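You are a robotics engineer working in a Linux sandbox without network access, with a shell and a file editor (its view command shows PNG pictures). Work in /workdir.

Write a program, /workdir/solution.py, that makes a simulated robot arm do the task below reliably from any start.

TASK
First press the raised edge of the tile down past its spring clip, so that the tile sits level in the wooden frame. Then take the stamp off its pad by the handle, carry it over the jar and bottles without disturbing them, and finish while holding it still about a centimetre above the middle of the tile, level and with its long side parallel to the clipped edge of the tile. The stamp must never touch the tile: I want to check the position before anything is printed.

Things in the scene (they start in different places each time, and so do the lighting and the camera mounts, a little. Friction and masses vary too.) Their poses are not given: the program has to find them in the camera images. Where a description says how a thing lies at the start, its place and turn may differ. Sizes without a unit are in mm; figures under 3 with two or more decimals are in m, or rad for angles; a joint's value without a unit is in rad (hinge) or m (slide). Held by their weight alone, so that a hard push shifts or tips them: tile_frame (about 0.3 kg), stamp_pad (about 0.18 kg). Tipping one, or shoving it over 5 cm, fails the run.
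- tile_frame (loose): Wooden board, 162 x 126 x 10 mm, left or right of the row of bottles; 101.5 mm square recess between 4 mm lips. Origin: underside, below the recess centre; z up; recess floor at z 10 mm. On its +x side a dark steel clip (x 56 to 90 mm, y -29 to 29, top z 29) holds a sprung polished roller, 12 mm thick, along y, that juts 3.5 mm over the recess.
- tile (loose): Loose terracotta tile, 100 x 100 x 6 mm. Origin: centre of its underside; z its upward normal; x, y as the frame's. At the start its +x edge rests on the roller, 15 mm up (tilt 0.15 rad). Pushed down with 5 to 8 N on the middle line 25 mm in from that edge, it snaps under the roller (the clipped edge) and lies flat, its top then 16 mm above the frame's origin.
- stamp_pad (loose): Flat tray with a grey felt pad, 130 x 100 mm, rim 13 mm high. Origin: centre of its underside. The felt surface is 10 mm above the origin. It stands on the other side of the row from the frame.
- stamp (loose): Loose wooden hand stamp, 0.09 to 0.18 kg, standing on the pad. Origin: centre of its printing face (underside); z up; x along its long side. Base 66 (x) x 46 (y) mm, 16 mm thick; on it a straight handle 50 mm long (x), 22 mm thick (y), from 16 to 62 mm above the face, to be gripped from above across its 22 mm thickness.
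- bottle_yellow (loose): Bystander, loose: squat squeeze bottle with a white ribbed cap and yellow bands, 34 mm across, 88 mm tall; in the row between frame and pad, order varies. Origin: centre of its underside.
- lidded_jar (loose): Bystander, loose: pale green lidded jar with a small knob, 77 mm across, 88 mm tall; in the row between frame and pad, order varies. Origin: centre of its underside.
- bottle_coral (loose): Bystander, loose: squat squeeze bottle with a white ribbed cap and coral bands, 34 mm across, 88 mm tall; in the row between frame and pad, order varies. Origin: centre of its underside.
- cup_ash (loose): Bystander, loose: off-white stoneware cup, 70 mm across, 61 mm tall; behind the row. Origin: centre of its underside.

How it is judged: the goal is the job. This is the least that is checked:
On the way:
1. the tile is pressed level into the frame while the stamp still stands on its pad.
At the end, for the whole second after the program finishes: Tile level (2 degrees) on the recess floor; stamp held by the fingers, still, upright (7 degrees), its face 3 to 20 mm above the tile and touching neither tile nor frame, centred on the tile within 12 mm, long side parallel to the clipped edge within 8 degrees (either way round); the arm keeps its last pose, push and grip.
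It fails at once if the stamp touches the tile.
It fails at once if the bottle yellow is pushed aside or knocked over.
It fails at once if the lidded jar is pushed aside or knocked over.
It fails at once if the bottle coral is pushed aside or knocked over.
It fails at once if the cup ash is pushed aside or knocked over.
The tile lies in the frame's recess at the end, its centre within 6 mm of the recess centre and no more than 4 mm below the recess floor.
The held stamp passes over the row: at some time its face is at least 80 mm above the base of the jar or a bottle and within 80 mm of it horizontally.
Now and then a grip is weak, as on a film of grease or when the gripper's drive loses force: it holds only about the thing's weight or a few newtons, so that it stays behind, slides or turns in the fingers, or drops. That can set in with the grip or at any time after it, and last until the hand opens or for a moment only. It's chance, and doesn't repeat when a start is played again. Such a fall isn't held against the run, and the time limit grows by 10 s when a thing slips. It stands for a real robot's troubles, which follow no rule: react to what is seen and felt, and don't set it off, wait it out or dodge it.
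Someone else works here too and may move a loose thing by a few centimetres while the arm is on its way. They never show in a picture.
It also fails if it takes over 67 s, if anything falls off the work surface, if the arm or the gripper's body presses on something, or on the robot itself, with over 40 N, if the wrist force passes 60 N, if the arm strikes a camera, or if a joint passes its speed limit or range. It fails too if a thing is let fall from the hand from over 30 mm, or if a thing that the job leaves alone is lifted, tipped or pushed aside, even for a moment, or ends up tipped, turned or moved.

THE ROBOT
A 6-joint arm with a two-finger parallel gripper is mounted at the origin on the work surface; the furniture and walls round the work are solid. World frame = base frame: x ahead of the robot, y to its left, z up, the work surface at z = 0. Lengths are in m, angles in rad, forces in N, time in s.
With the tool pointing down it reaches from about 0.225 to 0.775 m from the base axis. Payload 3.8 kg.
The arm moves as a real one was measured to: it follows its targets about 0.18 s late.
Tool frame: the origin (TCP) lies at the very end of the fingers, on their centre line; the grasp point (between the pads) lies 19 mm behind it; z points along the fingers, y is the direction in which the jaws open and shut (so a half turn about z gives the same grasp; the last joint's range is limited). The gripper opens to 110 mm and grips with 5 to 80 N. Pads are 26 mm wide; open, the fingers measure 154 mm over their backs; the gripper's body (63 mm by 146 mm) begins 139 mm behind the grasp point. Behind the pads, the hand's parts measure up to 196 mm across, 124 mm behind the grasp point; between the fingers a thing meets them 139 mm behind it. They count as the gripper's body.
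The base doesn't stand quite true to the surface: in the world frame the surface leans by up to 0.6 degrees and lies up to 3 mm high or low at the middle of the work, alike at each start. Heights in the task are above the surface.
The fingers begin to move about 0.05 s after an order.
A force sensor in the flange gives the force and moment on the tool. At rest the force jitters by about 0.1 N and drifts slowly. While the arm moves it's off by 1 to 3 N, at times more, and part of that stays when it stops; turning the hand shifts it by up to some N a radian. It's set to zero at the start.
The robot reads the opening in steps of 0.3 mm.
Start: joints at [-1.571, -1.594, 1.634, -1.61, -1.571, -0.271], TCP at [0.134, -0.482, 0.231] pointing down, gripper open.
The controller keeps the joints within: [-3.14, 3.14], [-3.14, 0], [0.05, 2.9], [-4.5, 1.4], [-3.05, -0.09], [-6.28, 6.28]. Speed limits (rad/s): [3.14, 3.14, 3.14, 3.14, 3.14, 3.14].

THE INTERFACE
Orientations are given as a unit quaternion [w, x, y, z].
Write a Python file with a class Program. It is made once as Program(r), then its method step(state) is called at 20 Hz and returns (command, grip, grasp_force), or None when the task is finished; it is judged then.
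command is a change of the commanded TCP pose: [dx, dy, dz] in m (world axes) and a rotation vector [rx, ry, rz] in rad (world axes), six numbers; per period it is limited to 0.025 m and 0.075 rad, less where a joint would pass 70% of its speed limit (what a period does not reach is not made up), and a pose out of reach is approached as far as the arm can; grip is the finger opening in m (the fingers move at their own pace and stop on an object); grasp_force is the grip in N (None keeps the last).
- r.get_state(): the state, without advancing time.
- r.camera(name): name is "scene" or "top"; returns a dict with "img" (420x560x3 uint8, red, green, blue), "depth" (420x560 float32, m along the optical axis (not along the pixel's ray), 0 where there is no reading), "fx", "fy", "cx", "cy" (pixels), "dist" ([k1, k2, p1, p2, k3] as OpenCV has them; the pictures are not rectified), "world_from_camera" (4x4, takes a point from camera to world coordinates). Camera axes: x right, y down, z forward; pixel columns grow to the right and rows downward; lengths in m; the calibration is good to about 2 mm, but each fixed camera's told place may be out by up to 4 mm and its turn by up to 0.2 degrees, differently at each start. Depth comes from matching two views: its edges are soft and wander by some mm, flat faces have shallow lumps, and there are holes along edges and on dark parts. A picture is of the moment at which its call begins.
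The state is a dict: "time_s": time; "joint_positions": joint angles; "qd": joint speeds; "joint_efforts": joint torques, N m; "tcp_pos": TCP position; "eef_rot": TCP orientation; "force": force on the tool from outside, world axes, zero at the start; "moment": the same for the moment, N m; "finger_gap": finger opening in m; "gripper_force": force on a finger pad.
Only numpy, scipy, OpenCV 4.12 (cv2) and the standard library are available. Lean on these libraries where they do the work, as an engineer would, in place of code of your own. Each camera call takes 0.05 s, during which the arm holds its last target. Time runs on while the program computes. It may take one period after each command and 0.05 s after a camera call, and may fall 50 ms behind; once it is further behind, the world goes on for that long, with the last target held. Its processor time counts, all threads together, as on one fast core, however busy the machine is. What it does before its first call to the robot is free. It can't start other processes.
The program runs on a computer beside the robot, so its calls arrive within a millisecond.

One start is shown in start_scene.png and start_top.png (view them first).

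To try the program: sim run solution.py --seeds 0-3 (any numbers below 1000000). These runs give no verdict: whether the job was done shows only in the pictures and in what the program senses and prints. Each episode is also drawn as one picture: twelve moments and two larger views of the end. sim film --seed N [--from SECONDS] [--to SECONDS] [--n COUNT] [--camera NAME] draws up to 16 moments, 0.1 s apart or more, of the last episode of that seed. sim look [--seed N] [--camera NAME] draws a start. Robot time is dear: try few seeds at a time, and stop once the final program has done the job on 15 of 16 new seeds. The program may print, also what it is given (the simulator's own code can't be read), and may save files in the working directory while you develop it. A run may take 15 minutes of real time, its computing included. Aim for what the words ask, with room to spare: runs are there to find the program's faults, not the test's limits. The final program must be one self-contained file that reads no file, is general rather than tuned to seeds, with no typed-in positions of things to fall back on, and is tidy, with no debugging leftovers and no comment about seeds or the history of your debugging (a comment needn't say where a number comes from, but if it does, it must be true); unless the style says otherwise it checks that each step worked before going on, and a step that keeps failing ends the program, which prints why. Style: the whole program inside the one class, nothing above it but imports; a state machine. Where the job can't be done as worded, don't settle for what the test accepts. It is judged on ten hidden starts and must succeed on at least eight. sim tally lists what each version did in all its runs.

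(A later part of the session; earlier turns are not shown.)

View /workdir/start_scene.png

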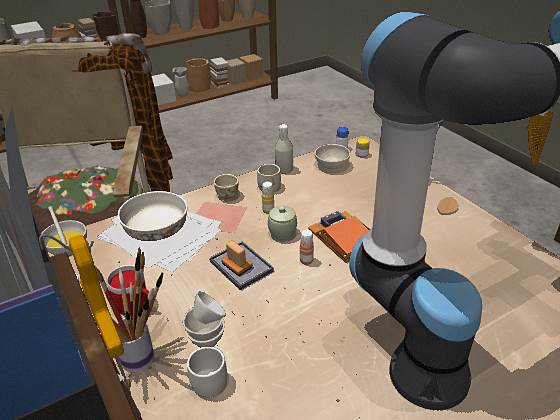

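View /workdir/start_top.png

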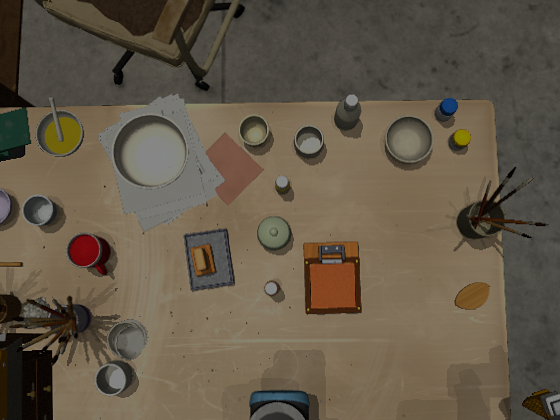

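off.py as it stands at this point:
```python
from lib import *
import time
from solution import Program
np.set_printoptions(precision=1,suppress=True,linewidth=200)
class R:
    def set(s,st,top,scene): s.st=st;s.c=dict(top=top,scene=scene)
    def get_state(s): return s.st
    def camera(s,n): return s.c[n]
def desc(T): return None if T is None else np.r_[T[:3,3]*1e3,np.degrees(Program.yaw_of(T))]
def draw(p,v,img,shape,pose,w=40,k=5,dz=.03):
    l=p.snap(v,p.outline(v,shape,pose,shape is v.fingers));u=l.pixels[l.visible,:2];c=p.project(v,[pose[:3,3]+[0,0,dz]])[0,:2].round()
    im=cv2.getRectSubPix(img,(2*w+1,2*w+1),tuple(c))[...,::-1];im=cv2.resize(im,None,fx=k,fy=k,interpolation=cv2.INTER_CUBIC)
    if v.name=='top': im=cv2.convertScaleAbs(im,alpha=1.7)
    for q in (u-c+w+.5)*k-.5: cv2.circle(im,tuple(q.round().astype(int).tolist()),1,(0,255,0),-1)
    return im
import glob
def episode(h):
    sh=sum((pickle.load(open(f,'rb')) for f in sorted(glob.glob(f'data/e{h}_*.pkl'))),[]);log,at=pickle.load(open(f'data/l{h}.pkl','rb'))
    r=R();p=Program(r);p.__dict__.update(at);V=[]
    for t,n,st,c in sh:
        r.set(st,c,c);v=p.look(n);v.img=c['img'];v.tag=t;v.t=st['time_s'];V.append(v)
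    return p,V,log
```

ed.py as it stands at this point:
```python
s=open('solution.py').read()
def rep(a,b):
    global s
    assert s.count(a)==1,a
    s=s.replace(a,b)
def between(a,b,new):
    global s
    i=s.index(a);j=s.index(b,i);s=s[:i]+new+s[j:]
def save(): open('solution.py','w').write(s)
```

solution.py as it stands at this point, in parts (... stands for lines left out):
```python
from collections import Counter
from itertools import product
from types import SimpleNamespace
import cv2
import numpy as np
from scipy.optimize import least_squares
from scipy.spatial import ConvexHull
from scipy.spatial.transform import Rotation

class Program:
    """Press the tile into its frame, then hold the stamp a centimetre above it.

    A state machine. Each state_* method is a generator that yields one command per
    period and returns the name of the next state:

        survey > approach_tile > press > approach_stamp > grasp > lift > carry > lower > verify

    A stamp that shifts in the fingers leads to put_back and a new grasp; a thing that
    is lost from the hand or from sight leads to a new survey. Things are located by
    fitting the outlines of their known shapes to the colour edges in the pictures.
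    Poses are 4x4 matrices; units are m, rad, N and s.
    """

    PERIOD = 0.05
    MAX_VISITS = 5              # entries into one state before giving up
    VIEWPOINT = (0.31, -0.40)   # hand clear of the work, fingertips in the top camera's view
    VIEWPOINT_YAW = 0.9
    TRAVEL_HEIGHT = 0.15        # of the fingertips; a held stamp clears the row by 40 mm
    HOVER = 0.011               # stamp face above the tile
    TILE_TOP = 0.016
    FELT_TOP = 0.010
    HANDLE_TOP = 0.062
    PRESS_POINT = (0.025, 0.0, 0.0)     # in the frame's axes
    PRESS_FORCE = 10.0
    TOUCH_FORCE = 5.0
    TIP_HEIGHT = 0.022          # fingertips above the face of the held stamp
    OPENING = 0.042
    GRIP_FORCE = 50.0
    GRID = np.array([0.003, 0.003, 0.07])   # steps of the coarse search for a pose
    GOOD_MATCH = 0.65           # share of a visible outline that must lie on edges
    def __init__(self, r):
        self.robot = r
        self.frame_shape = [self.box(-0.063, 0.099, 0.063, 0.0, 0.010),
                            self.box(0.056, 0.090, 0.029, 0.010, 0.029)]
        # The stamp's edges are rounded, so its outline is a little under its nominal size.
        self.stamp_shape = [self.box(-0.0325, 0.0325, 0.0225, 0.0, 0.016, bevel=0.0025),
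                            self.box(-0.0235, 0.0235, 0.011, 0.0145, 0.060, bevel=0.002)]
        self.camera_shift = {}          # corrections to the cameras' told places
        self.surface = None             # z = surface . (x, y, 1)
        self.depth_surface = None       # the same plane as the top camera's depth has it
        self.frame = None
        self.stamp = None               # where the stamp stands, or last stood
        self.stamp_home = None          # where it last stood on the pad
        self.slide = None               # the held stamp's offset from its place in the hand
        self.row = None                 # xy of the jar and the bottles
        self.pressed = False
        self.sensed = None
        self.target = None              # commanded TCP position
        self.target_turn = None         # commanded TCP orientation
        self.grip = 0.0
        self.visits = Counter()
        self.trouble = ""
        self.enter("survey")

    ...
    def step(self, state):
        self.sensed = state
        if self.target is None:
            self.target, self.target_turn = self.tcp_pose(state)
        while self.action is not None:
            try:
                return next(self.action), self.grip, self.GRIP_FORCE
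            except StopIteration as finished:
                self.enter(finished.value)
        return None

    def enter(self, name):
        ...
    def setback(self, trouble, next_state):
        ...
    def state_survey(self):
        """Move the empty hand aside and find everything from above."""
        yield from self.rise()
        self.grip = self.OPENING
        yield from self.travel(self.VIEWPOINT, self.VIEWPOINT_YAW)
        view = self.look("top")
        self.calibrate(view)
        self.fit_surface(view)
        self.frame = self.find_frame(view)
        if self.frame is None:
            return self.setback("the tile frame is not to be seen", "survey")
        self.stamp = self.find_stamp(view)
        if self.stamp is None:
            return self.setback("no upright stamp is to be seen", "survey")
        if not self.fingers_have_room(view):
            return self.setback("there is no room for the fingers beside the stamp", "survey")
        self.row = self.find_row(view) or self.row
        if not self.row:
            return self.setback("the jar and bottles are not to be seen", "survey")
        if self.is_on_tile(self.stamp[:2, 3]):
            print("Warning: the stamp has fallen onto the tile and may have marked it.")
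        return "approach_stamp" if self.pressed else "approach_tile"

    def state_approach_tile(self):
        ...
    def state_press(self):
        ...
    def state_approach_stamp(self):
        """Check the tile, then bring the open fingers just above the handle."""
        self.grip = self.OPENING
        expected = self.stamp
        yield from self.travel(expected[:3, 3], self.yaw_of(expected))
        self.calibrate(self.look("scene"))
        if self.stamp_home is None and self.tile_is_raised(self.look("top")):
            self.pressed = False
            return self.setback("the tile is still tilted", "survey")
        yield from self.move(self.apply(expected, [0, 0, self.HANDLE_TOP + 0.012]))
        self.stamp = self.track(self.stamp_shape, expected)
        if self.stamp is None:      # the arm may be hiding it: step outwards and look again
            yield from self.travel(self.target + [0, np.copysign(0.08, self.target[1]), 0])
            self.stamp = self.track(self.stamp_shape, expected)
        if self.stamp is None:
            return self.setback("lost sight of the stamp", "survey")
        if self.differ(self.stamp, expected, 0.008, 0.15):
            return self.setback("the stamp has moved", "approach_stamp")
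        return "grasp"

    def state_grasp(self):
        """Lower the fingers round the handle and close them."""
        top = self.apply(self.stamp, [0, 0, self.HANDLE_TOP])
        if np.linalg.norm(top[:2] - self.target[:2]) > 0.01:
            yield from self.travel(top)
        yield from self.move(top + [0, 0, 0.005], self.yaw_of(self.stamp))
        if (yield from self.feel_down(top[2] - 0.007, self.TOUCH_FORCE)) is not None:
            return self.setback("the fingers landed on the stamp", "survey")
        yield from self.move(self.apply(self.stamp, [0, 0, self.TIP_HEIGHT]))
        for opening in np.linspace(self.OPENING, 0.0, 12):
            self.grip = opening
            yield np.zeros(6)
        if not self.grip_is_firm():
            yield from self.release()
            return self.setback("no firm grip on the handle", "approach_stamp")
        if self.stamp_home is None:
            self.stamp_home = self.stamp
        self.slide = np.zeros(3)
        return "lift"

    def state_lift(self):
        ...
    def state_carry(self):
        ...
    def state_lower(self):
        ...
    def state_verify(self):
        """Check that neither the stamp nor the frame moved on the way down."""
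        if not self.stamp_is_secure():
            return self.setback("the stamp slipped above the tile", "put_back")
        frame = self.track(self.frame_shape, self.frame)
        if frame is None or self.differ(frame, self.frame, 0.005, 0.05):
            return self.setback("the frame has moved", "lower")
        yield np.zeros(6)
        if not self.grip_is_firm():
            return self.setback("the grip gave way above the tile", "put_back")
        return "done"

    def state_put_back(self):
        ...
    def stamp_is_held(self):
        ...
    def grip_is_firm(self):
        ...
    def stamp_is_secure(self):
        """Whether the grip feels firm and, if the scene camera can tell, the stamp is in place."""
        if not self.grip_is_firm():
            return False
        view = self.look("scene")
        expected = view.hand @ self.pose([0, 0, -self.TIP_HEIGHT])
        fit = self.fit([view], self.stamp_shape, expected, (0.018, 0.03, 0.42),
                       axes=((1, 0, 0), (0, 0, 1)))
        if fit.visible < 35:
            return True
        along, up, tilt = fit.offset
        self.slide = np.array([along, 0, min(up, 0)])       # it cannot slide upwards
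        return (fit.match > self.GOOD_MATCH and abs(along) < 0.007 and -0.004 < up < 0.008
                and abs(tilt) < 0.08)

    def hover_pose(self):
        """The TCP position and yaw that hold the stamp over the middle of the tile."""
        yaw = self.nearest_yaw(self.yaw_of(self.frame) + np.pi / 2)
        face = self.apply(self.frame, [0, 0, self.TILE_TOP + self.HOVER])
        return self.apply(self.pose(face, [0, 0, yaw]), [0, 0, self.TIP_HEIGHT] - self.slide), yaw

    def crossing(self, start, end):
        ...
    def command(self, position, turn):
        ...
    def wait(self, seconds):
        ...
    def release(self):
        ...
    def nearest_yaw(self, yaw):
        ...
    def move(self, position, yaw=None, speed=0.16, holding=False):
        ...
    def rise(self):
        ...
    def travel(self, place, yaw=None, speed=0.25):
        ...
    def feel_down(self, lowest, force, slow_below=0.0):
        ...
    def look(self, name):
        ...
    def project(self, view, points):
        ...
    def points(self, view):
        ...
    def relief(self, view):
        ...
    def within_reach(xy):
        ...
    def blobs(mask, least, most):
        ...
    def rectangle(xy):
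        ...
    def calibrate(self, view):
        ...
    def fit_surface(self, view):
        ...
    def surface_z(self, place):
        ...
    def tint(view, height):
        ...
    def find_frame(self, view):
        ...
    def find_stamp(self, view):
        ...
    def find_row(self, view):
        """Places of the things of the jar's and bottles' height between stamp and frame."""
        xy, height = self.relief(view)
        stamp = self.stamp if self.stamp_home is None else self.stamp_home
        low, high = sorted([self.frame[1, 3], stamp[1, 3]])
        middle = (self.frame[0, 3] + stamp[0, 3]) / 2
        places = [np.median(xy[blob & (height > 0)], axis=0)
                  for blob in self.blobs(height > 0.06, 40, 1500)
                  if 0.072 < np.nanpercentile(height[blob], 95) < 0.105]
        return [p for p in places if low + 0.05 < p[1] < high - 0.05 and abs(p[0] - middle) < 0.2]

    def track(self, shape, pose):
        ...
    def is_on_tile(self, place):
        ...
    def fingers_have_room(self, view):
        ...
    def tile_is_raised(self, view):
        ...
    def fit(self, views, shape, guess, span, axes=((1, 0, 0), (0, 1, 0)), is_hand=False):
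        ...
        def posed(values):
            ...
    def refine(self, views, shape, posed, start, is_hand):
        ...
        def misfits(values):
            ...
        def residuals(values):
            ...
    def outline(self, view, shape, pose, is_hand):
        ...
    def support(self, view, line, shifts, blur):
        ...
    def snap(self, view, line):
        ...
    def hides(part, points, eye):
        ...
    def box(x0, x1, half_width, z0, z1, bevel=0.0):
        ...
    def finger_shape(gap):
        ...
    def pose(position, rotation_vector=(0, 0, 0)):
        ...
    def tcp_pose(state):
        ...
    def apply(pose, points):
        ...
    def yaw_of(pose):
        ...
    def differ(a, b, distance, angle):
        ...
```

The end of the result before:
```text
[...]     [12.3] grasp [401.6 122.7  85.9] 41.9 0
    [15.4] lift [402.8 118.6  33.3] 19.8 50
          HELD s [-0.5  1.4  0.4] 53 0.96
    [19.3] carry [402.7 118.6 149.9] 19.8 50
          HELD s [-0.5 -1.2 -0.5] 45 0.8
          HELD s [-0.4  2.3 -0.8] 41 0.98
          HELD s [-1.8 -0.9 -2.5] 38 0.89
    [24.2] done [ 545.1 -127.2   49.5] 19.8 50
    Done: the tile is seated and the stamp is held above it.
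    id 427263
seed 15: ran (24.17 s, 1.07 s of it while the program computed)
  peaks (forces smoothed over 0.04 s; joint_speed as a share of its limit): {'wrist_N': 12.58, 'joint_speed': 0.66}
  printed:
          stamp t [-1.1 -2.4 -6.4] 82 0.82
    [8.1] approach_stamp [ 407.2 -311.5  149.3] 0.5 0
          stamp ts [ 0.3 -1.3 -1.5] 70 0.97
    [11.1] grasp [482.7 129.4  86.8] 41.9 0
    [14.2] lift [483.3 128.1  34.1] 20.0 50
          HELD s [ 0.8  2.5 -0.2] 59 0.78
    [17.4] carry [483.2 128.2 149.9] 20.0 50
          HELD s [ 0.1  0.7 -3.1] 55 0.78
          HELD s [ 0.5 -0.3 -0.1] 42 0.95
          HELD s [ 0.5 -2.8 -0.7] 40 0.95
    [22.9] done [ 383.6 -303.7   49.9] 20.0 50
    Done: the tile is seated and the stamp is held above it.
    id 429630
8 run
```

```bash
cd /workdir; sed -i 's/low + 0.05 < p\[1\] < high - 0.05/low + 0.03 < p[1] < high - 0.03/' solution.py
cat > inj.py <<'E'
Dev=Program
class Program(Dev):
    n=0
    def enter(s,name):
        if MODE=='move' and s.visits[name]==0:
            if name in('approach_tile','carry'): s.frame=s.frame@s.pose([-.025,.025,0],[0,0,.15])
            if name=='approach_stamp': s.stamp=s.stamp@s.pose([.03,-.02,0],[0,0,-.2])
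        s.n=0;super().enter(name)
    def step(s,st):
        o=super().step(st);s.n+=1;t=s.robot.tag
        if o is None: return o
        first=s.visits[t]==1
        if MODE=='move' and t=='lift' and first and s.n<16: return o[0],.025,o[2]
        if MODE=='slide' and t=='carry' and first and s.n==4: return o[0],.0235,o[2]
        if MODE=='drop' and t=='carry' and first and 10<=s.n<15: return o[0],.028,o[2]
        return o
E
for m in move:16 slide:17 drop:18; do (cat solution.py devtail.py; echo "MODE='${m%:*}'"; cat inj.py) > test_inj.py; sim run test_inj.py --seeds ${m#*:}; done
```

```text
seed 16: ran (38.16 s, 1.76 s of it while the program computed)
  peaks (forces smoothed over 0.04 s; joint_speed as a share of its limit): {'wrist_N': 15.26, 'joint_speed': 0.56}
  printed:
          cal t [-0.8  5.1  0. ] 32 1.0
          frame t [-0.2  0.2 -0.2] 166 0.93
          stamp t [-0.2 -1.6 -7.3] 83 0.92
    [1.6] approach_tile [ 309.6 -400.1  150.2] 41.9 0
          cal s [-2.3 -0.6 -0. ] 54 1.0
          frame ts [ 21.1 -30.6  -8.5] 222 0.9
    5.6 s: the frame has moved; next: approach_tile
    [5.6] approach_tile [421.4 206.2  40.3] 0.5 0
          frame ts [ 0. -0.  0.] 178 0.92
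    [9.1] press [456.  186.1  40.3] 0.5 0
    [13.2] approach_stamp [456.2 186.1 149.3] 0.5 0
          stamp ts [-32.9  13.3  11.4] 72 0.89
    16.2 s: the stamp has moved; next: approach_stamp
    [16.2] approach_stamp [ 329.6 -226.6   86.9] 41.9 0
          stamp ts [-0.4 -0.  -0.1] 72 0.94
    [19.0] grasp [ 344.7 -258.7   86.9] 41.9 0
    [22.0] lift [ 345.1 -258.9   34.2] 19.8 50
    22.1 s: the stamp slipped as it was lifted; next: put_back
    [22.1] put_back [ 345.1 -258.9   34.2] 23.1 0
    [22.7] approach_stamp [ 345.1 -258.9   34.3] 41.9 0
          stamp ts [-0.8 -0.5  0.2] 74 0.92
    [25.1] grasp [ 345.1 -258.8   86.9] 41.9 0
    [28.1] lift [ 346.1 -258.9   34.2] 19.8 50
          HELD s [-0.1 -2.4  2. ] 44 0.86
    [30.7] carry [ 346.  -258.8  149.9] 19.8 50
          HELD s [ 0.4 -1.1 -0.9] 52 0.87
          HELD s [-0.5 -0.9 -1.6] 57 0.82
    [33.8] lower [400.4 191.6 149.9] 19.8 50
          frame ts [ 20.3 -27.7  -8.6] 237 0.95
    [36.4] verify [431.4 178.4  51.1] 19.8 50
          HELD s [ 1.1 -2.   1.6] 51 0.75
          frame ts [-0.1  0.   0. ] 197 0.95
    [36.9] done [431.4 178.4  50.9] 19.8 50
    Done: the tile is seated and the stamp is held above it.
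    surface [-1.3 -2.2  2.1] frame [431.7 177.9   1.1] dict_keys(['top', 'scene'])
    id 426242
seed 16 drawn, picture: /workdir/pics/film_25_16.png
1 run
seed 17: ran (25.3 s, 1.05 s of it while the program computed)
  peaks (forces smoothed over 0.04 s; joint_speed as a share of its limit): {'wrist_N': 12.86, 'joint_speed': 0.62}
  printed:
          cal t [ 3.4  1.3 -0. ] 35 1.0
          frame t [ 0.4 -0.2  0.4] 170 0.93
          stamp t [-2.1 -1.2 -0.2] 84 0.86
    [1.6] approach_tile [ 309.6 -400.2  150.2] 41.9 0
          cal s [-5.  -0.4  0. ] 41 1.0
          frame ts [-0.9 -1.1  0.1] 98 0.88
    [4.6] press [ 506.3 -113.    40.4] 0.5 0
    [8.8] approach_stamp [ 506.5 -113.1  149.3] 0.5 0
          stamp ts [-0.3 -1.6 -0.9] 97 0.96
    [12.1] grasp [458.7 251.4  86. ] 41.9 0
    [15.2] lift [458.8 249.8  33.3] 19.8 50
          HELD s [-0.1  0.9 -0.5] 51 0.94
    [18.9] carry [458.8 249.7 149.9] 19.8 50
          HELD s [-0.4 -1.7 -0.5] 44 0.93
          HELD s [-1.1 -0.3 -3. ] 31 1.0
    [21.7] lower [ 480.6 -116.5  149.9] 19.8 50
          frame ts [ 0.5 -0.1  0.2] 136 0.94
    [23.6] verify [ 481.1 -116.8   51.5] 19.8 50
          HELD s [ 0.3 -2.1 -1.2] 33 0.88
          frame ts [-0.3  0.1 -0.2] 124 0.84
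    [24.0] done [ 481.1 -116.8   51.3] 19.8 50
    Done: the tile is seated and the stamp is held above it.
    surface [-0.7  1.8  1.2] frame [ 481.2 -117.2    0.7] dict_keys(['top', 'scene'])
    id 449036
seed 17 drawn, picture: /workdir/pics/film_26_17.png
1 run
seed 18: ran (36.28 s, 1.28 s of it while the program computed)
  peaks (forces smoothed over 0.04 s; joint_speed as a share of its limit): {'wrist_N': 12.09, 'joint_speed': 0.56}
  printed:
          cal t [ 0.4 -4.2 -0. ] 32 1.0
          frame t [ 0.8  0.6 -0.1] 170 0.94
          stamp t [3.4 5.2 6.7] 81 0.84
    [1.6] approach_tile [ 309.6 -400.1  150.1] 41.9 0
          cal s [ 2.1 -1.1  0. ] 48 1.0
          frame ts [-0.4 -1.3 -0.1] 143 0.88
    [4.3] press [ 354.5 -306.5   39.9] 0.5 0
    [8.2] approach_stamp [ 354.6 -306.6  149.3] 0.5 0
          stamp ts [-0.4  0.9 -0. ] 75 0.96
    [11.4] grasp [440.7 158.3  87. ] 41.9 0
    [14.4] lift [440.9 157.3  34.3] 19.8 50
          HELD s [-0.5  2.3 -0.7] 49 0.96
    [17.8] carry [440.8 157.3 149.8] 19.8 50
    19.1 s: the stamp slipped on the way; next: put_back
    [19.1] put_back [396.1  21.7 150. ] 0.5 0
    19.4 s: the hand is empty; next: survey
    [19.4] survey [395.8  21.1 150. ] 41.9 0
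          frame t [1.2 0.9 0.4] 170 0.93
          stamp t [ 1.8  6.1 -3. ] 80 0.95
    [21.4] approach_stamp [ 310.1 -399.5  150. ] 41.9 0
          stamp ts [-0.6 -0.3 -0.2] 70 0.97
    [24.6] grasp [400.8  59.1  76.8] 41.9 0
    [27.6] lift [401.3  58.6  24.1] 20.0 50
          HELD s [-0.3  1.5 -0. ] 47 0.98
    [29.6] carry [401.2  58.6 149.9] 19.8 50
          HELD s [-0.2  1.3 -0.3] 44 0.93
          HELD s [0.7 0.6 1.7] 47 0.83
    [32.7] lower [ 329.9 -307.3  149.9] 19.8 50
          frame ts [ 0.  -1.5  0.2] 228 0.92
    [34.6] verify [ 329.9 -309.8   50.1] 19.8 50
          HELD s [ 2.6  0.3 -1.8] 44 0.73
          frame ts [-0.3  0.1  0. ] 183 0.93
    [35.0] done [ 329.9 -309.8   49.9] 19.8 50
    Done: the tile is seated and the stamp is held above it.
    surface [-3.8  3.7  3.4] frame [ 329.9 -309.2    1. ] dict_keys(['top', 'scene'])
    id 421265
seed 18 drawn, picture: /workdir/pics/film_27_18.png
1 run
```

```bash
cd /workdir; sim film --seed 18 --from 18.1 --to 29 --n 12; python3 - <<'E'
from off import *
p,V,log=episode(449036)
print(' '.join(f"{s['finger_gap']*1e3:.1f}:{s['gripper_force']:.0f}:{s['force'][2]:.1f}" for t,s in log if t in('carry','lower')))
E
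ls -t pics | head -1 | xargs -I{} cp pics/{} a.png
```

View /workdir/a.png

```text
picture: /workdir/pics/part_0_18.png
19.8:50:-0.8 19.8:50:-0.8 19.8:50:-0.9 19.8:50:-0.9 22.4:0:0.3 19.8:50:-0.8 19.8:50:-0.6 19.8:50:-0.7 19.8:50:-0.9 19.8:50:-0.4 19.8:50:-1.1 19.8:50:-0.9 19.8:50:-0.4 19.8:50:-1.2 19.8:50:-0.9 19.8:50:-1.6 19.8:50:-1.7 19.8:50:-1.9 19.8:50:-2.0 19.8:50:-2.9 19.8:50:-2.0 19.8:50:-1.0 19.8:50:-1.5 19.8:50:-1.3 19.8:50:-0.5 19.8:50:-0.4 19.8:50:-0.5 19.8:50:-0.9 19.8:50:-0.8 19.8:50:-1.0 19.8:50:-1.3 19.8:50:-0.9 19.8:50:-1.0 19.8:50:-1.0 19.8:50:-0.6 19.8:50:-0.1 19.8:50:-0.5 19.8:50:-0.5 19.8:50:-1.1 19.8:50:-0.4 19.8:50:-0.1 19.8:50:-0.9 19.8:50:-1.1 19.8:50:-0.7 19.8:50:-1.3 19.8:50:-0.7 19.8:50:-0.2 19.8:50:-0.6 19.8:50:-0.9 19.8:50:-1.4 19.8:50:-0.9 19.8:50:-0.8 19.8:50:-0.9 19.8:50:-1.0 19.8:50:-1.0 19.8:50:-0.9 19.8:50:-0.8 19.8:50:-0.6 19.8:50:-0.9 19.8:50:0.0 19.8:50:0.2 19.8:50:0.5 19.8:50:0.4 19.8:50:-0.9 19.8:50:-0.6 19.8:50:-0.6 19.8:50:-0.7 19.8:50:-0.6 19.8:50:-1.0 19.8:50:-1.1 19.8:50:-1.3 19.8:50:-0.9 19.8:50:-0.9 19.8:50:-1.4 19.8:50:-1.2 19.8:50:-0.2 19.8:50:-0.8 19.8:50:-1.1 19.8:50:-0.9 19.8:50:-1.0 19.8:50:-0.8 19.8:50:-0.9 19.8:50:-0.7
```

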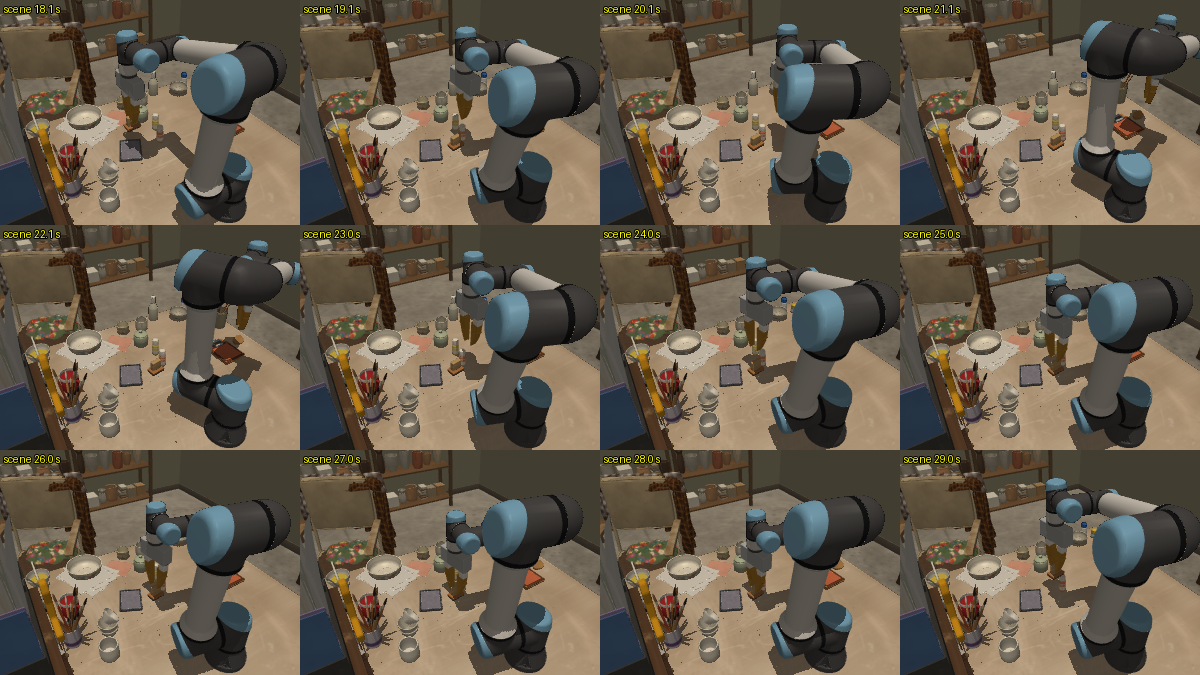

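```bash
cd /workdir; python3 - <<'E'
from ed import *
between("        if fit.visible < 35","    def hover_pose",'''        if fit.visible < 35:
            return not self.grip_faltered
        self.grip_faltered = False
        along, up, tilt = fit.offset
        self.slide = np.array([along, 0, min(up, 0)])       # it cannot slide upwards
        return fit.match > 0.5 and abs(along) < 0.007 and -0.0055 < up < 0.008 and abs(tilt) < 0.087

''')
rep('''"""Whether the grip feels firm and, if the scene camera can tell, the stamp is in place."""''','''"""Whether the grip is firm and the stamp sits in its place in the fingers.

        Where the arm hides it from the scene camera, the grip must have stayed firm ever
        since the stamp was last seen.
        """''')
rep("        self.slide = np.zeros(3)\n","        self.slide = np.zeros(3)\n        self.grip_faltered = False\n")
rep("        self.pressed = False\n        self.sensed","        self.grip_faltered = False      # since the held stamp was last seen\n        self.pressed = False\n        self.sensed")
rep("        self.sensed = state\n","        self.sensed = state\n        self.grip_faltered |= not self.grip_is_firm()\n")
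rep('''        yield np.zeros(6)
        if not self.grip_is_firm():
            return self.setback("the grip gave''','''        goal, _ = self.hover_pose()
        if np.linalg.norm(goal - self.target) > 0.004:
            yield from self.move(goal, holding=True)
            return self.setback("the stamp has shifted a little in the fingers", "verify")
        yield np.zeros(6)
        if self.grip_faltered:
            return self.setback("the grip gave''')
rep("# where it last stood on the pad","# where it was first taken from the pad")
rep("# of the fingertips; a held stamp clears the row by 40 mm","# of the fingertips; a held stamp clears the row by 4 cm")
save()
E
sed -i "s/first and s.n==4: return o\[0\],.0235/first and s.n in(4,5): return o[0],.0226/" inj.py
(cat solution.py devtail.py; echo "MODE='slide'"; cat inj.py) > test_inj.py; sim run test_inj.py --seeds 19; cat solution.py
```

```text
seed 19: ran (41.6 s, 1.05 s of it while the program computed)
  peaks (forces smoothed over 0.04 s; joint_speed as a share of its limit): {'wrist_N': 14.64, 'joint_speed': 0.56}
  printed:
          cal t [-0.2 -4.6  0. ] 32 1.0
          frame t [-0.2 -0.6  0.2] 164 0.95
          stamp t [-2.6 -1.6 -4.9] 81 0.84
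    [1.6] approach_tile [ 309.6 -400.2  150.1] 41.9 0
          cal s [-1.2 -1.9 -0. ] 2 1.0
          frame t [-0.9 -0.7 -0. ] 51 0.96
    [4.7] press [ 554.2 -226.1   39.7] 0.5 0
    [8.7] approach_stamp [ 554.3 -226.1  149.3] 0.5 0
          cal s [-1.4 -1.3  0. ] 53 1.0
          stamp ts [-0.1 -1.9 -0.6] 70 0.97
    [12.0] grasp [421.  136.6  86.6] 41.9 0
    [15.0] lift [421.4 134.8  33.9] 19.8 50
          HELD s [-0.8  0.1 -0.6] 54 0.87
    [18.6] carry [421.3 134.8 149.9] 19.8 50
          HELD s [  0.6 -12.1  -0.7] 47 0.94
    19.9 s: the stamp slipped on the way; next: put_back
    [19.9] put_back [453.2 -12.5 149.9] 19.8 50
    [26.1] approach_stamp [421.4 134.8  46.4] 41.9 0
          stamp ts [-0.4  0.3  0.3] 73 1.0
    [28.5] grasp [421.4 134.8  86.6] 41.9 0
    [31.5] lift [421.  135.   33.9] 19.8 50
          HELD s [-1.1  0.4 -1.2] 54 0.85
    [35.1] carry [420.9 135.  149.9] 19.8 50
          HELD s [-0.8  0.9 -2.5] 46 0.8
          HELD s [0. 0. 0.] 0 0.0
    [38.0] lower [ 530.2 -235.9  149.8] 19.8 50
          frame ts [-0.3 -0.5  0.2] 115 0.86
    [39.9] verify [ 530.  -236.3   49.7] 19.8 50
          HELD s [0. 0. 0.] 0 0.0
          frame ts [-0.  -0.1 -0. ] 96 0.89
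    [40.3] done [ 530.  -236.3   49.5] 19.8 50
    Done: the tile is seated and the stamp is held above it.
    surface [-0.8  3.4  1.8] frame [ 530.4 -237.1    0.6] dict_keys(['top', 'scene'])
    id 431343
seed 19 drawn, picture: /workdir/pics/film_28_19.png
1 run
from collections import Counter
from itertools import product
from types import SimpleNamespace

import cv2
import numpy as np
from scipy.optimize import least_squares
from scipy.spatial import ConvexHull
from scipy.spatial.transform import Rotation


class Program:
    """Press the tile into its frame, then hold the stamp a centimetre above it.

    A state machine. Each state_* method is a generator that yields one command per
    period and returns the name of the next state:

        survey > approach_tile > press > approach_stamp > grasp > lift > carry > lower > verify

    A stamp that shifts in the fingers leads to put_back and a new grasp; a thing that
    is lost from the hand or from sight leads to a new survey. Things are located by
    fitting the outlines of their known shapes to the colour edges in the pictures.
    Poses are 4x4 matrices; units are m, rad, N and s.
    """

    PERIOD = 0.05
    MAX_VISITS = 5              # entries into one state before giving up
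    VIEWPOINT = (0.31, -0.40)   # hand clear of the work, fingertips in the top camera's view
    VIEWPOINT_YAW = 0.9
    TRAVEL_HEIGHT = 0.15        # of the fingertips; a held stamp clears the row by 4 cm
    HOVER = 0.011               # stamp face above the tile
    TILE_TOP = 0.016
    FELT_TOP = 0.010
    HANDLE_TOP = 0.062
    PRESS_POINT = (0.025, 0.0, 0.0)     # in the frame's axes
    PRESS_FORCE = 10.0
    TOUCH_FORCE = 5.0
    TIP_HEIGHT = 0.022          # fingertips above the face of the held stamp
    OPENING = 0.042
    GRIP_FORCE = 50.0
    GRID = np.array([0.003, 0.003, 0.07])   # steps of the coarse search for a pose
    GOOD_MATCH = 0.65           # share of a visible outline that must lie on edges

    def __init__(self, r):
        self.robot = r
        self.frame_shape = [self.box(-0.063, 0.099, 0.063, 0.0, 0.010),
                            self.box(0.056, 0.090, 0.029, 0.010, 0.029)]
        # The stamp's edges are rounded, so its outline is a little under its nominal size.
        self.stamp_shape = [self.box(-0.0325, 0.0325, 0.0225, 0.0, 0.016, bevel=0.0025),
                            self.box(-0.0235, 0.0235, 0.011, 0.0145, 0.060, bevel=0.002)]
        self.camera_shift = {}          # corrections to the cameras' told places
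        self.surface = None             # z = surface . (x, y, 1)
        self.depth_surface = None       # the same plane as the top camera's depth has it
        self.frame = None
        self.stamp = None               # where the stamp stands, or last stood
        self.stamp_home = None          # where it was first taken from the pad
        self.slide = None               # the held stamp's offset from its place in the hand
        self.row = None                 # xy of the jar and the bottles
        self.grip_faltered = False      # since the held stamp was last seen
        self.pressed = False
        self.sensed = None
        self.target = None              # commanded TCP position
        self.target_turn = None         # commanded TCP orientation
        self.grip = 0.0
        self.visits = Counter()
        self.trouble = ""
        self.enter("survey")

    # ---------------------------------------------------------------- state machine

    def step(self, state):
        self.sensed = state
        self.grip_faltered |= not self.grip_is_firm()
        if self.target is None:
            self.target, self.target_turn = self.tcp_pose(state)
        while self.action is not None:
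            try:
                return next(self.action), self.grip, self.GRIP_FORCE
            except StopIteration as finished:
                self.enter(finished.value)
        return None

    def enter(self, name):
        self.visits[name] += 1
        self.action = None
        if name == "done":
            print("Done: the tile is seated and the stamp is held above it.")
        elif name == "failed":
            print(f"Stopped: {self.trouble}.")
        elif self.visits[name] > self.MAX_VISITS:
            print(f"Stopped after {self.MAX_VISITS} tries at '{name}': {self.trouble}.")
        else:
            self.action = getattr(self, "state_" + name)()

    def setback(self, trouble, next_state):
        self.trouble = trouble
        print(f"{self.sensed['time_s']:.1f} s: {trouble}; next: {next_state}")
        return next_state

    def state_survey(self):
        """Move the empty hand aside and find everything from above."""
        yield from self.rise()
        self.grip = self.OPENING
        yield from self.travel(self.VIEWPOINT, self.VIEWPOINT_YAW)
        view = self.look("top")
        self.calibrate(view)
        self.fit_surface(view)
        self.frame = self.find_frame(view)
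        if self.frame is None:
            return self.setback("the tile frame is not to be seen", "survey")
        self.stamp = self.find_stamp(view)
        if self.stamp is None:
            return self.setback("no upright stamp is to be seen", "survey")
        if not self.fingers_have_room(view):
            return self.setback("there is no room for the fingers beside the stamp", "survey")
        self.row = self.find_row(view) or self.row
        if not self.row:
            return self.setback("the jar and bottles are not to be seen", "survey")
        if self.is_on_tile(self.stamp[:2, 3]):
            print("Warning: the stamp has fallen onto the tile and may have marked it.")
        return "approach_stamp" if self.pressed else "approach_tile"

    def state_approach_tile(self):
        """Bring the shut fingers just above the raised edge and see that it is still there."""
        spot = self.apply(self.frame, self.PRESS_POINT)
        yield from self.travel(spot, self.yaw_of(self.frame) + np.pi / 2)
        self.calibrate(self.look("scene"))
        self.grip = 0.0
        yield from self.move(spot + [0, 0, 0.04])
        self.frame = self.track(self.frame_shape, self.frame)
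        if self.frame is None:
            return self.setback("lost sight of the frame", "survey")
        if np.linalg.norm(self.apply(self.frame, self.PRESS_POINT) - spot) > 0.006:
            return self.setback("the frame has moved", "approach_tile")
        return "press"

    def state_press(self):
        """Push until the recess floor resists. That touch also gauges the tile's height."""
        level = self.surface_z(self.target) + self.TILE_TOP
        touch = yield from self.feel_down(level - 0.008, self.PRESS_FORCE, slow_below=level + 0.003)
        yield from self.rise()
        if touch is None:
            return self.setback("felt no tile under the fingers", "survey")
        if touch > level + 0.007:
            return self.setback("the tile did not go down to the recess floor", "survey")
        self.surface[2] += touch - level
        for pose in (self.frame, self.stamp):
            pose[2, 3] += touch - level
        self.pressed = True
        return "approach_stamp"

    def state_approach_stamp(self):
        """Check the tile, then bring the open fingers just above the handle."""
        self.grip = self.OPENING
        expected = self.stamp
        yield from self.travel(expected[:3, 3], self.yaw_of(expected))
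        self.calibrate(self.look("scene"))
        if self.stamp_home is None and self.tile_is_raised(self.look("top")):
            self.pressed = False
            return self.setback("the tile is still tilted", "survey")
        yield from self.move(self.apply(expected, [0, 0, self.HANDLE_TOP + 0.012]))
        self.stamp = self.track(self.stamp_shape, expected)
        if self.stamp is None:      # the arm may be hiding it: step outwards and look again
            yield from self.travel(self.target + [0, np.copysign(0.08, self.target[1]), 0])
            self.stamp = self.track(self.stamp_shape, expected)
        if self.stamp is None:
            return self.setback("lost sight of the stamp", "survey")
        if self.differ(self.stamp, expected, 0.008, 0.15):
            return self.setback("the stamp has moved", "approach_stamp")
        return "grasp"

    def state_grasp(self):
        """Lower the fingers round the handle and close them."""
        top = self.apply(self.stamp, [0, 0, self.HANDLE_TOP])
        if np.linalg.norm(top[:2] - self.target[:2]) > 0.01:
            yield from self.travel(top)
        yield from self.move(top + [0, 0, 0.005], self.yaw_of(self.stamp))
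        if (yield from self.feel_down(top[2] - 0.007, self.TOUCH_FORCE)) is not None:
            return self.setback("the fingers landed on the stamp", "survey")
        yield from self.move(self.apply(self.stamp, [0, 0, self.TIP_HEIGHT]))
        for opening in np.linspace(self.OPENING, 0.0, 12):
            self.grip = opening
            yield np.zeros(6)
        if not self.grip_is_firm():
            yield from self.release()
            return self.setback("no firm grip on the handle", "approach_stamp")
        if self.stamp_home is None:
            self.stamp_home = self.stamp
        self.slide = np.zeros(3)
        self.grip_faltered = False
        return "lift"

    def state_lift(self):
        """Lift the stamp, turn it to the tile's direction and see how it sits in the fingers."""
        yield from self.move([*self.target[:2], self.TRAVEL_HEIGHT], speed=0.1, holding=True)
        if self.grip_is_firm():
            yield from self.move(self.target, self.yaw_of(self.frame) + np.pi / 2)
        if not self.stamp_is_secure():
            return self.setback("the stamp slipped as it was lifted", "put_back")
        return "carry"

    def state_carry(self):
        """Go over the row to above the tile, checking the stamp at both places."""
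        self.row = self.find_row(self.look("top")) or self.row
        tile = self.frame[:2, 3]
        for place in (self.crossing(self.target[:2], tile), tile):
            yield from self.travel(place, self.yaw_of(self.frame) + np.pi / 2, speed=0.2)
            if not self.stamp_is_secure():
                return self.setback("the stamp slipped on the way", "put_back")
        return "lower"

    def state_lower(self):
        """Find the frame once more and bring the stamp down to its place above the tile."""
        yield from self.rise()
        frame = self.track(self.frame_shape, self.frame)
        if frame is None:
            yield from self.travel(self.stamp_home[:2, 3], speed=0.2)
            frame = self.find_frame(self.look("top"))
        if frame is None:
            return self.setback("lost sight of the frame", "lower")
        self.frame = frame
        goal, yaw = self.hover_pose()
        if np.linalg.norm(goal[:2] - self.target[:2]) > 0.01:
            yield from self.travel(goal, yaw, speed=0.2)
        yield from self.move(goal, yaw, speed=0.08, holding=True)
        return "verify"

    def state_verify(self):
        """Check that neither the stamp nor the frame moved on the way down."""
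        if not self.stamp_is_secure():
            return self.setback("the stamp slipped above the tile", "put_back")
        frame = self.track(self.frame_shape, self.frame)
        if frame is None or self.differ(frame, self.frame, 0.005, 0.05):
            return self.setback("the frame has moved", "lower")
        goal, _ = self.hover_pose()
        if np.linalg.norm(goal - self.target) > 0.004:
            yield from self.move(goal, holding=True)
            return self.setback("the stamp has shifted a little in the fingers", "verify")
        yield np.zeros(6)
        if self.grip_faltered:
            return self.setback("the grip gave way above the tile", "put_back")
        return "done"

    def state_put_back(self):
        """Stand a badly held stamp on its pad again and let go, ready for a fresh grip."""
        home = self.stamp_home
        over_pad = np.linalg.norm(self.target[:2] - home[:2, 3]) < 0.015
        if self.stamp_is_held() and (not over_pad or self.target[2] > self.TRAVEL_HEIGHT - 0.01):
            yield from self.travel(home[:2, 3], self.yaw_of(home), speed=0.2)
        if not self.stamp_is_held():
            yield from self.release()
            return self.setback("the hand is empty", "approach_stamp" if over_pad else "survey")
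        lowest_safe = home[2, 3] + self.HANDLE_TOP      # however far the stamp has slid
        if self.target[2] > lowest_safe:
            yield from self.move([*self.target[:2], lowest_safe], speed=0.1)
        if self.stamp_is_held():
            yield from self.feel_down(home[2, 3] + self.TIP_HEIGHT - 0.004, self.TOUCH_FORCE)
        yield from self.release()
        self.stamp = home
        return "approach_stamp"

    # ---------------------------------------------------------------- the held stamp

    def stamp_is_held(self):
        return 0.015 < self.sensed["finger_gap"] < 0.027

    def grip_is_firm(self):
        return self.stamp_is_held() and self.sensed["gripper_force"] > self.GRIP_FORCE / 2

    def stamp_is_secure(self):
        """Whether the grip is firm and the stamp sits in its place in the fingers.

        Where the arm hides it from the scene camera, the grip must have stayed firm ever
        since the stamp was last seen.
        """
        if not self.grip_is_firm():
            return False
        view = self.look("scene")
< truncated lines 318-459 >
...els, stats, _ = cv2.connectedComponentsWithStats(mask)
        return [labels == i for i in range(1, count) if least <= stats[i, cv2.CC_STAT_AREA] <= most]

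    @staticmethod
    def rectangle(xy):
        """Centre, length, width and direction of the smallest rectangle round some points."""
        xy = xy[np.isfinite(xy[:, 0])]
        centre, (a, b), angle = cv2.minAreaRect((xy * 1000).astype(np.float32))
        yaw = np.radians(angle if a > b else angle + 90)
        return np.array(centre) / 1000, max(a, b) / 1000, min(a, b) / 1000, yaw

    # ---------------------------------------------------------------- finding things

    def calibrate(self, view):
        """Correct a camera's told place, once, so that it sees the fingertips where they are."""
        if view.name in self.camera_shift or self.grip != self.OPENING:
            return
        sight = self.apply(np.linalg.inv(view.hand), view.camera[:3, 3])
        across = np.linalg.svd(sight[None])[2][1:]
        fit = self.fit([view], view.fingers, view.hand, (0.012, 0.012, 0), across, is_hand=True)
        if fit.visible >= 20 and fit.match > 0.75:
            self.camera_shift[view.name] = view.hand[:3, 3] - fit.pose[:3, 3]
            view.camera[:3, 3] += self.camera_shift[view.name]

    def fit_surface(self, view):
        """Fit the lean of the work surface. Its height is corrected by touch in the press."""
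        points = self.points(view)[::3, ::3]
        points = points[self.within_reach(points) & (np.abs(points[..., 2]) < 0.025)]
        terms = np.c_[points[:, :2], np.ones(len(points))]
        plane = np.array([0, 0, np.median(points[:, 2])])
        for tolerance in (0.008, 0.005, 0.004, 0.004):
            flat = np.abs(terms @ plane - points[:, 2]) < tolerance
            plane = np.linalg.lstsq(terms[flat], points[flat, 2], rcond=None)[0]
        self.depth_surface = plane
        if self.surface is None:
            self.surface = plane - [0, 0, np.mean(terms @ plane)]

    def surface_z(self, place):
        return self.surface @ [place[0], place[1], 1.0]

    @staticmethod
    def tint(view, height):
        """Redness and yellowness of every pixel, relative to the bare work surface."""
        tint = view.colour - np.median(view.colour[np.abs(height) < 0.004][::7], axis=0)
        return tint[..., 0], tint[..., 1]

    def find_frame(self, view):
        """The frame: a low orange rectangle with a colourless clip towards its +x end."""
        xy, height = self.relief(view)
        red, yellow = self.tint(view, height)
        orange = red + yellow > 0.55
        for blob in self.blobs(orange & (height < 0.05), 2500, 6000):
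            centre, length, width, yaw = self.rectangle(xy[blob])
            if abs(length - 0.162) > 0.015 or abs(width - 0.126) > 0.015:
                continue
            guesses = [self.pose([*centre, self.surface_z(centre)], [0, 0, yaw + flip])
                       @ self.pose([-0.018, 0, 0]) for flip in (0, np.pi)]
            clips = self.project(view, [self.apply(g, [0.080, 0, 0.029]) for g in guesses])
            tints = [cv2.getRectSubPix(red, (7, 7), tuple(clip[:2])).mean() for clip in clips]
            fit = self.fit([view], self.frame_shape, guesses[np.argmin(tints)], (0.009, 0.009, 0.07))
            if fit.match > self.GOOD_MATCH:
                return fit.pose
        return None

    def find_stamp(self, view):
        """The upright stamp: of the tall yellowish things, the one its outline fits best."""
        xy, height = self.relief(view)
        _, yellow = self.tint(view, height)
        wooden = (yellow > 0.12) & (view.image[..., 1] > 35)
        fits = []
        for blob in self.blobs(wooden & (height > 0.04) & (height < 0.095), 100, 600):
            centre, length, width, yaw = self.rectangle(xy[blob])
            if not (0.035 < length < 0.08 and width < 0.055):
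                continue
            distance = np.linalg.norm(xy - centre, axis=-1)
            around = np.nanmedian(height[(distance > 0.04) & (distance < 0.05)])
            if not around < 0.03:
                continue
            if self.is_on_tile(centre):
                support = self.TILE_TOP
            elif self.stamp_home is None or around > self.FELT_TOP / 2:
                support = self.FELT_TOP
            else:
                support = 0.0
            guess = self.pose([*centre, self.surface_z(centre) + support], [0, 0, yaw])
            fits.append(self.fit([view], self.stamp_shape, guess, (0.012, 0.012, 0.45)))
        best = max(fits, key=lambda fit: fit.match, default=None)
        return best.pose if best and best.match > self.GOOD_MATCH else None

    def find_row(self, view):
        """Places of the things of the jar's and bottles' height between stamp and frame."""
        xy, height = self.relief(view)
        stamp = self.stamp if self.stamp_home is None else self.stamp_home
        low, high = sorted([self.frame[1, 3], stamp[1, 3]])
        middle = (self.frame[0, 3] + stamp[0, 3]) / 2
        places = [np.median(xy[blob & (height > 0)], axis=0)
                  for blob in self.blobs(height > 0.06, 40, 1500)
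                  if 0.072 < np.nanpercentile(height[blob], 95) < 0.105]
        return [p for p in places if low + 0.03 < p[1] < high - 0.03 and abs(p[0] - middle) < 0.2]

    def track(self, shape, pose):
        """Find a standing, perhaps partly hidden thing near its last pose; None if it is lost."""
        names = ("top", "scene") if "scene" in self.camera_shift else ("top",)
        fit = self.fit([self.look(name) for name in names], shape, pose, (0.06, 0.06, 0.35))
        return fit.pose if fit.visible >= 28 and fit.match > self.GOOD_MATCH else None

    def is_on_tile(self, place):
        return np.abs((place - self.frame[:2, 3]) @ self.frame[:2, :2]).max() < 0.05

    def fingers_have_room(self, view):
        """Whether the space that the open fingers take beside the handle is free."""
        xy, height = self.relief(view)
        along, across = np.abs((xy - self.stamp[:2, 3]) @ self.stamp[:2, :2]).transpose(2, 0, 1)
        return np.sum((along < 0.014) & (across > 0.028) & (across < 0.046) & (height > 0.06)) < 15

    def tile_is_raised(self, view):
        """Whether the depth picture shows the tile still standing proud near the clip."""
        xy, height = self.relief(view)
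        local = (xy - self.frame[:2, 3]) @ self.frame[:2, :2]
        strip = (np.abs(local - [0.03, 0]) < [0.012, 0.04]).all(axis=-1) & (height < 0.04)
        return strip.sum() > 150 and np.median(height[strip]) > self.TILE_TOP + 0.0065

    # ---------------------------------------------------------------- outline fitting

    def fit(self, views, shape, guess, span, axes=((1, 0, 0), (0, 1, 0)), is_hand=False):
        """Find the pose that lays a shape's outline on the colour edges of the views.

        The shape slides along two of its own axes and turns about their normal: first on
        a grid within span of the guess, then by least squares. The result has the pose,
        its offset from the guess, the number of visible outline points, and the share of
        them that lies on an edge.
        """
        axes = np.array(axes, float)
        turn_axis = np.cross(*axes) * (span[2] > 0)

        def posed(values):
            return guess @ self.pose(values[:2] @ axes, values[2] * turn_axis)

        first, second, angles = (step * np.arange(-count, count + 1)
                                 for step, count in zip(self.GRID, np.round(span / self.GRID)))
        slides = np.array(list(product(first, second)))
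        scores = np.zeros((len(angles), len(slides)))
        for view in views:
            probe = self.project(view, self.apply(guess, 0.01 * np.vstack([np.zeros(3), axes])))
            shifts = slides @ (probe[1:] - probe[0]) / 0.01
            for i, angle in enumerate(angles):
                line = self.outline(view, shape, posed(np.array([0, 0, angle])), is_hand)
                strength, visible = self.support(view, line, shifts[:, None], 1.4)
                scores[i] += np.where(visible, strength - 0.3, 0).sum(axis=1)
        i, j = np.unravel_index(scores.argmax(), scores.shape)
        starts = {(*slides[j], angles[i]), (0, 0, 0)}
        fits = [self.refine(views, shape, posed, np.array(start), is_hand) for start in starts]
        return max(fits, key=lambda fit: fit.visible * (fit.match - 0.5))

    def refine(self, views, shape, posed, start, is_hand):
        """Pull an outline onto the nearest edges by robust least squares."""
        def misfits(values):
            """In pixels. The three pose values are followed by a small shift for each picture."""
            pose = posed(values)
            return np.concatenate([
                ((self.project(view, self.apply(pose, line.points))[:, :2] + shift - line.edge)
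                 * line.normal[:, :2]).sum(axis=1)[line.found]
                for view, line, shift in zip(views, lines, values[3:].reshape(-1, 2))])

        def residuals(values):
            return np.r_[misfits(values), 0.2 * (values[:3] - start) / self.GRID, 2 * values[3:]]

        values = np.r_[start, np.zeros(2 * len(views))]
        for _ in range(3):
            lines = [self.snap(view, self.outline(view, shape, posed(values), is_hand))
                     for view in views]
            values = least_squares(residuals, values, x_scale="jac", loss="soft_l1", f_scale=0.5,
                                   ftol=1e-3, max_nfev=8).x
        visible = sum(line.visible.sum() for line in lines)
        match = np.sum(np.abs(misfits(values)) < 1.0) / max(visible, 1)
        return SimpleNamespace(pose=posed(values), offset=values[:3], visible=visible, match=match)

    def outline(self, view, shape, pose, is_hand):
        """Points along the outlines of a shape's convex parts, about two pixels apart."""
        points, normals, owner = [], [], []
        for i, corners in enumerate(shape):
            pixels = self.project(view, self.apply(pose, corners))[:, :2].astype(np.float32)
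            hull = cv2.convexHull(pixels, returnPoints=False)[:, 0]
            for a, b in zip(hull, np.roll(hull, 1)):
                du, dv = pixels[b] - pixels[a]
                length = np.hypot(du, dv)
                count = round(length / 2)
                for k in range(count):
                    points.append(corners[a] + (k + 0.5) / count * (corners[b] - corners[a]))
                    normals.append([dv / length, -du / length, 0])
                    owner.append(i)
        points, owner = np.array(points), np.array(owner)
        world = self.apply(pose, points)
        solids = [self.apply(pose, part) for part in shape]
        clear = np.ones(len(points), bool)
        if is_hand:     # the finger model ends at the top, where the real fingers go on
            clear &= points[:, 2] < 0.055
        else:
            solids += [self.apply(view.hand, finger) for finger in view.fingers]
        for i, solid in enumerate(solids):
            clear &= (owner == i) | ~self.hides(solid, world, view.camera[:3, 3])
        return SimpleNamespace(points=points, pixels=self.project(view, world), clear=clear,
                               normal=np.array(normals), faint=0.12 if is_hand else 0.05)

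    def support(self, view, line, shifts, blur):
        """Edge strength (0 to 1) and visibility of each outline point, for each picture shift."""
        if blur not in view.edges:
            smooth = cv2.GaussianBlur(view.colour, (0, 0), blur)
            gx, gy = (cv2.Scharr(smooth, -1, *order, scale=1 / 32) for order in ((1, 0), (0, 1)))
            view.edges[blur] = [cv2.transform(term, np.ones((1, 3)))
                                for term in (gx * gx - gy * gy, 2 * gx * gy)]
        u, v, depth = cv2.split((line.pixels + shifts).astype(np.float32))
        straight, diagonal = (cv2.remap(term, u, v, cv2.INTER_CUBIC) for term in view.edges[blur])
        nu, nv = line.normal[:, :2].T
        # The squared gradient across the outline, less that along it.
        contrast = np.sqrt(np.maximum(straight * (nu * nu - nv * nv) + diagonal * (2 * nu * nv), 0))
        in_sight = cv2.remap(view.nearest, u, v, cv2.INTER_NEAREST) > depth - 0.09
        return contrast / (contrast + line.faint / blur), line.clear & in_sight

    def snap(self, view, line):
        """Add to each outline point the strongest edge within two pixels across it."""
        reach = np.linspace(-2, 2, 21)
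        strength, visible = self.support(view, line, reach[:, None, None] * line.normal, 0.7)
        peak = strength.argmax(axis=0)
        line.edge = (line.pixels + reach[peak, None] * line.normal)[:, :2]
        line.visible = visible[5:-5].all(axis=0)
        line.found = line.visible & (strength.max(axis=0) > 0.3) & (np.abs(reach[peak]) < 2)
        return line

    @staticmethod
    def hides(part, points, eye):
        """For each point, whether a convex part lies between it and the eye."""
        planes = ConvexHull(part).equations
        outside = points @ planes[:, :3].T + planes[:, 3]
        rate = (eye - points) @ planes[:, :3].T
        crossing = -outside / np.where(rate == 0, 1e-12, rate)
        entry = np.where(rate < 0, crossing, 0).max(axis=1).clip(0.001)
        return entry < np.where(rate >= 0, crossing, 1).min(axis=1)

    # ---------------------------------------------------------------- geometry

    @staticmethod
    def box(x0, x1, half_width, z0, z1, bevel=0.0):
        """The corners of a box whose edges may be bevelled."""
        centre = np.array([x0 + x1, 0, z0 + z1]) / 2
        halves = np.array([x1 - x0, 2 * half_width, z1 - z0]) / 2 - bevel * (1 - np.eye(3))
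        signs = np.array(list(product((-1, 1), repeat=3)))
        return np.unique(np.vstack([centre + signs * half for half in halves]), axis=0)

    @staticmethod
    def finger_shape(gap):
        """The wedge-shaped ends of the fingers in the hand's axes: origin at the TCP, z up."""
        return [np.array([(x, side * (gap / 2 + y), z) for z, back in ((0, 0.0025), (0.06, 0.031))
                          for x in (-0.0135, 0.0135) for y in (0, back)]) for side in (-1, 1)]

    @staticmethod
    def pose(position, rotation_vector=(0, 0, 0)):
        pose = np.eye(4)
        pose[:3, :3] = cv2.Rodrigues(np.array(rotation_vector, float))[0]
        pose[:3, 3] = position
        return pose

    @staticmethod
    def tcp_pose(state):
        return np.array(state["tcp_pos"]), Rotation.from_quat(np.roll(state["eef_rot"], -1))

    @staticmethod
    def apply(pose, points):
        return np.asarray(points) @ pose[:3, :3].T + pose[:3, 3]

    @staticmethod
    def yaw_of(pose):
        return np.arctan2(pose[1, 0], pose[0, 0])

    @staticmethod
    def differ(a, b, distance, angle):
        change = np.linalg.inv(a) @ b
        return (np.linalg.norm(change[:3, 3]) > distance
                or Rotation.from_matrix(change[:3, :3]).magnitude() > angle)
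```

```bash
cd /workdir; python3 - <<'E'
from ed import *
rep('''        elif name == "failed":
            print(f"Stopped: {self.trouble}.")
''','')
rep("from scipy.optimize","from scipy.ndimage import binary_fill_holes\nfrom scipy.optimize")
rep('''2500, 6000):
            centre, length, width, yaw = self.rectangle(xy[blob])
''','''2500, 7000):
            centre, length, width, yaw = self.rectangle(xy[blob])
            if length > 0.172 or width > 0.136:     # cut off smaller orange things that touch it
                disc = cv2.getStructuringElement(cv2.MORPH_ELLIPSE, (33, 33))
                solid = binary_fill_holes(blob).astype(np.uint8)
                core = blob & (cv2.morphologyEx(solid, cv2.MORPH_OPEN, disc) > 0)
                if core.any():
                    centre, length, width, yaw = self.rectangle(xy[core])
''')
rep('''        self.calibrate(view)
        self.fit_surface''','''        self.calibrate(view)
        if "top" not in self.camera_shift:
            print("The fingertips were not seen: relying on the top camera's told place.")
        self.fit_surface''')
save()
E
python3 - <<'E'
from off import *
import re
for f in sorted(glob.glob('data/l*.pkl'))[:6]:
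    p,V,log=episode(re.findall(r'\d+',f)[0]);v=V[0];a=p.find_frame(v)
    u=p.project(v,[p.apply(a,[0,-.088,0])])[0,:2].astype(int);c=p.project(v,[a[:3,3]])[0,:2].astype(int)
    cv2.ellipse(v.colour,tuple(u.tolist()),(18,11),-35,0,360,(v.colour[c[1],c[0]]*.85).tolist(),-1);v.edges={}
    print(desc(a),desc(p.find_frame(v)))
E
sim run solution.py --seeds 100-107 | grep -v drawn
```

```text
[ 329.8 -307.6    1.     3.2] [ 329.8 -307.8    0.9    3.3]
[ 399.9 -143.6    0.7  -17.8] None
[ 368.7 -300.     0.9   -2.1] [ 368.6 -300.2    0.9   -2. ]
[431.5 179.1   1.1  20.1] [431.5 179.    1.1  20.1]
[ 546.  -125.9    0.6    2.5] [ 546.  -126.     0.6    2.5]
[ 529.6 -283.7    0.5   -5.2] [ 529.6 -283.9    0.5   -5.1]
seed 100: ran (24.76 s, 1.01 s of it while the program computed)
  peaks (forces smoothed over 0.04 s; joint_speed as a share of its limit): {'wrist_N': 12.57, 'joint_speed': 0.56}
  printed:
    Done: the tile is seated and the stamp is held above it.
seed 101: ran (39.64 s, 1.24 s of it while the program computed)
  peaks (forces smoothed over 0.04 s; joint_speed as a share of its limit): {'wrist_N': 19.36, 'joint_speed': 0.56}
  printed:
    15.0 s: no firm grip on the handle; next: approach_stamp
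    21.1 s: the stamp slipped as it was lifted; next: put_back
    Done: the tile is seated and the stamp is held above it.
seed 102: ran (24.18 s, 0.93 s of it while the program computed)
  peaks (forces smoothed over 0.04 s; joint_speed as a share of its limit): {'wrist_N': 12.01, 'joint_speed': 0.56}
  printed:
    Done: the tile is seated and the stamp is held above it.
seed 103: ran (30.58 s, 1.23 s of it while the program computed)
  peaks (forces smoothed over 0.04 s; joint_speed as a share of its limit): {'wrist_N': 11.89, 'joint_speed': 0.56}
  printed:
    Done: the tile is seated and the stamp is held above it.
seed 104: ran (24.95 s, 0.9 s of it while the program computed)
  peaks (forces smoothed over 0.04 s; joint_speed as a share of its limit): {'wrist_N': 11.96, 'joint_speed': 0.69}
  printed:
    Done: the tile is seated and the stamp is held above it.
seed 105: ran (24.67 s, 0.92 s of it while the program computed)
  peaks (forces smoothed over 0.04 s; joint_speed as a share of its limit): {'wrist_N': 13.75, 'joint_speed': 0.64}
  printed:
    Done: the tile is seated and the stamp is held above it.
seed 106: ran (29.94 s, 1.19 s of it while the program computed)
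  peaks (forces smoothed over 0.04 s; joint_speed as a share of its limit): {'wrist_N': 12.52, 'joint_speed': 0.66}
  printed:
    Done: the tile is seated and the stamp is held above it.
seed 107: ran (23.46 s, 1.06 s of it while the program computed)
  peaks (forces smoothed over 0.04 s; joint_speed as a share of its limit): {'wrist_N': 12.91, 'joint_speed': 0.56}
  printed:
    Done: the tile is seated and the stamp is held above it.
8 run
```

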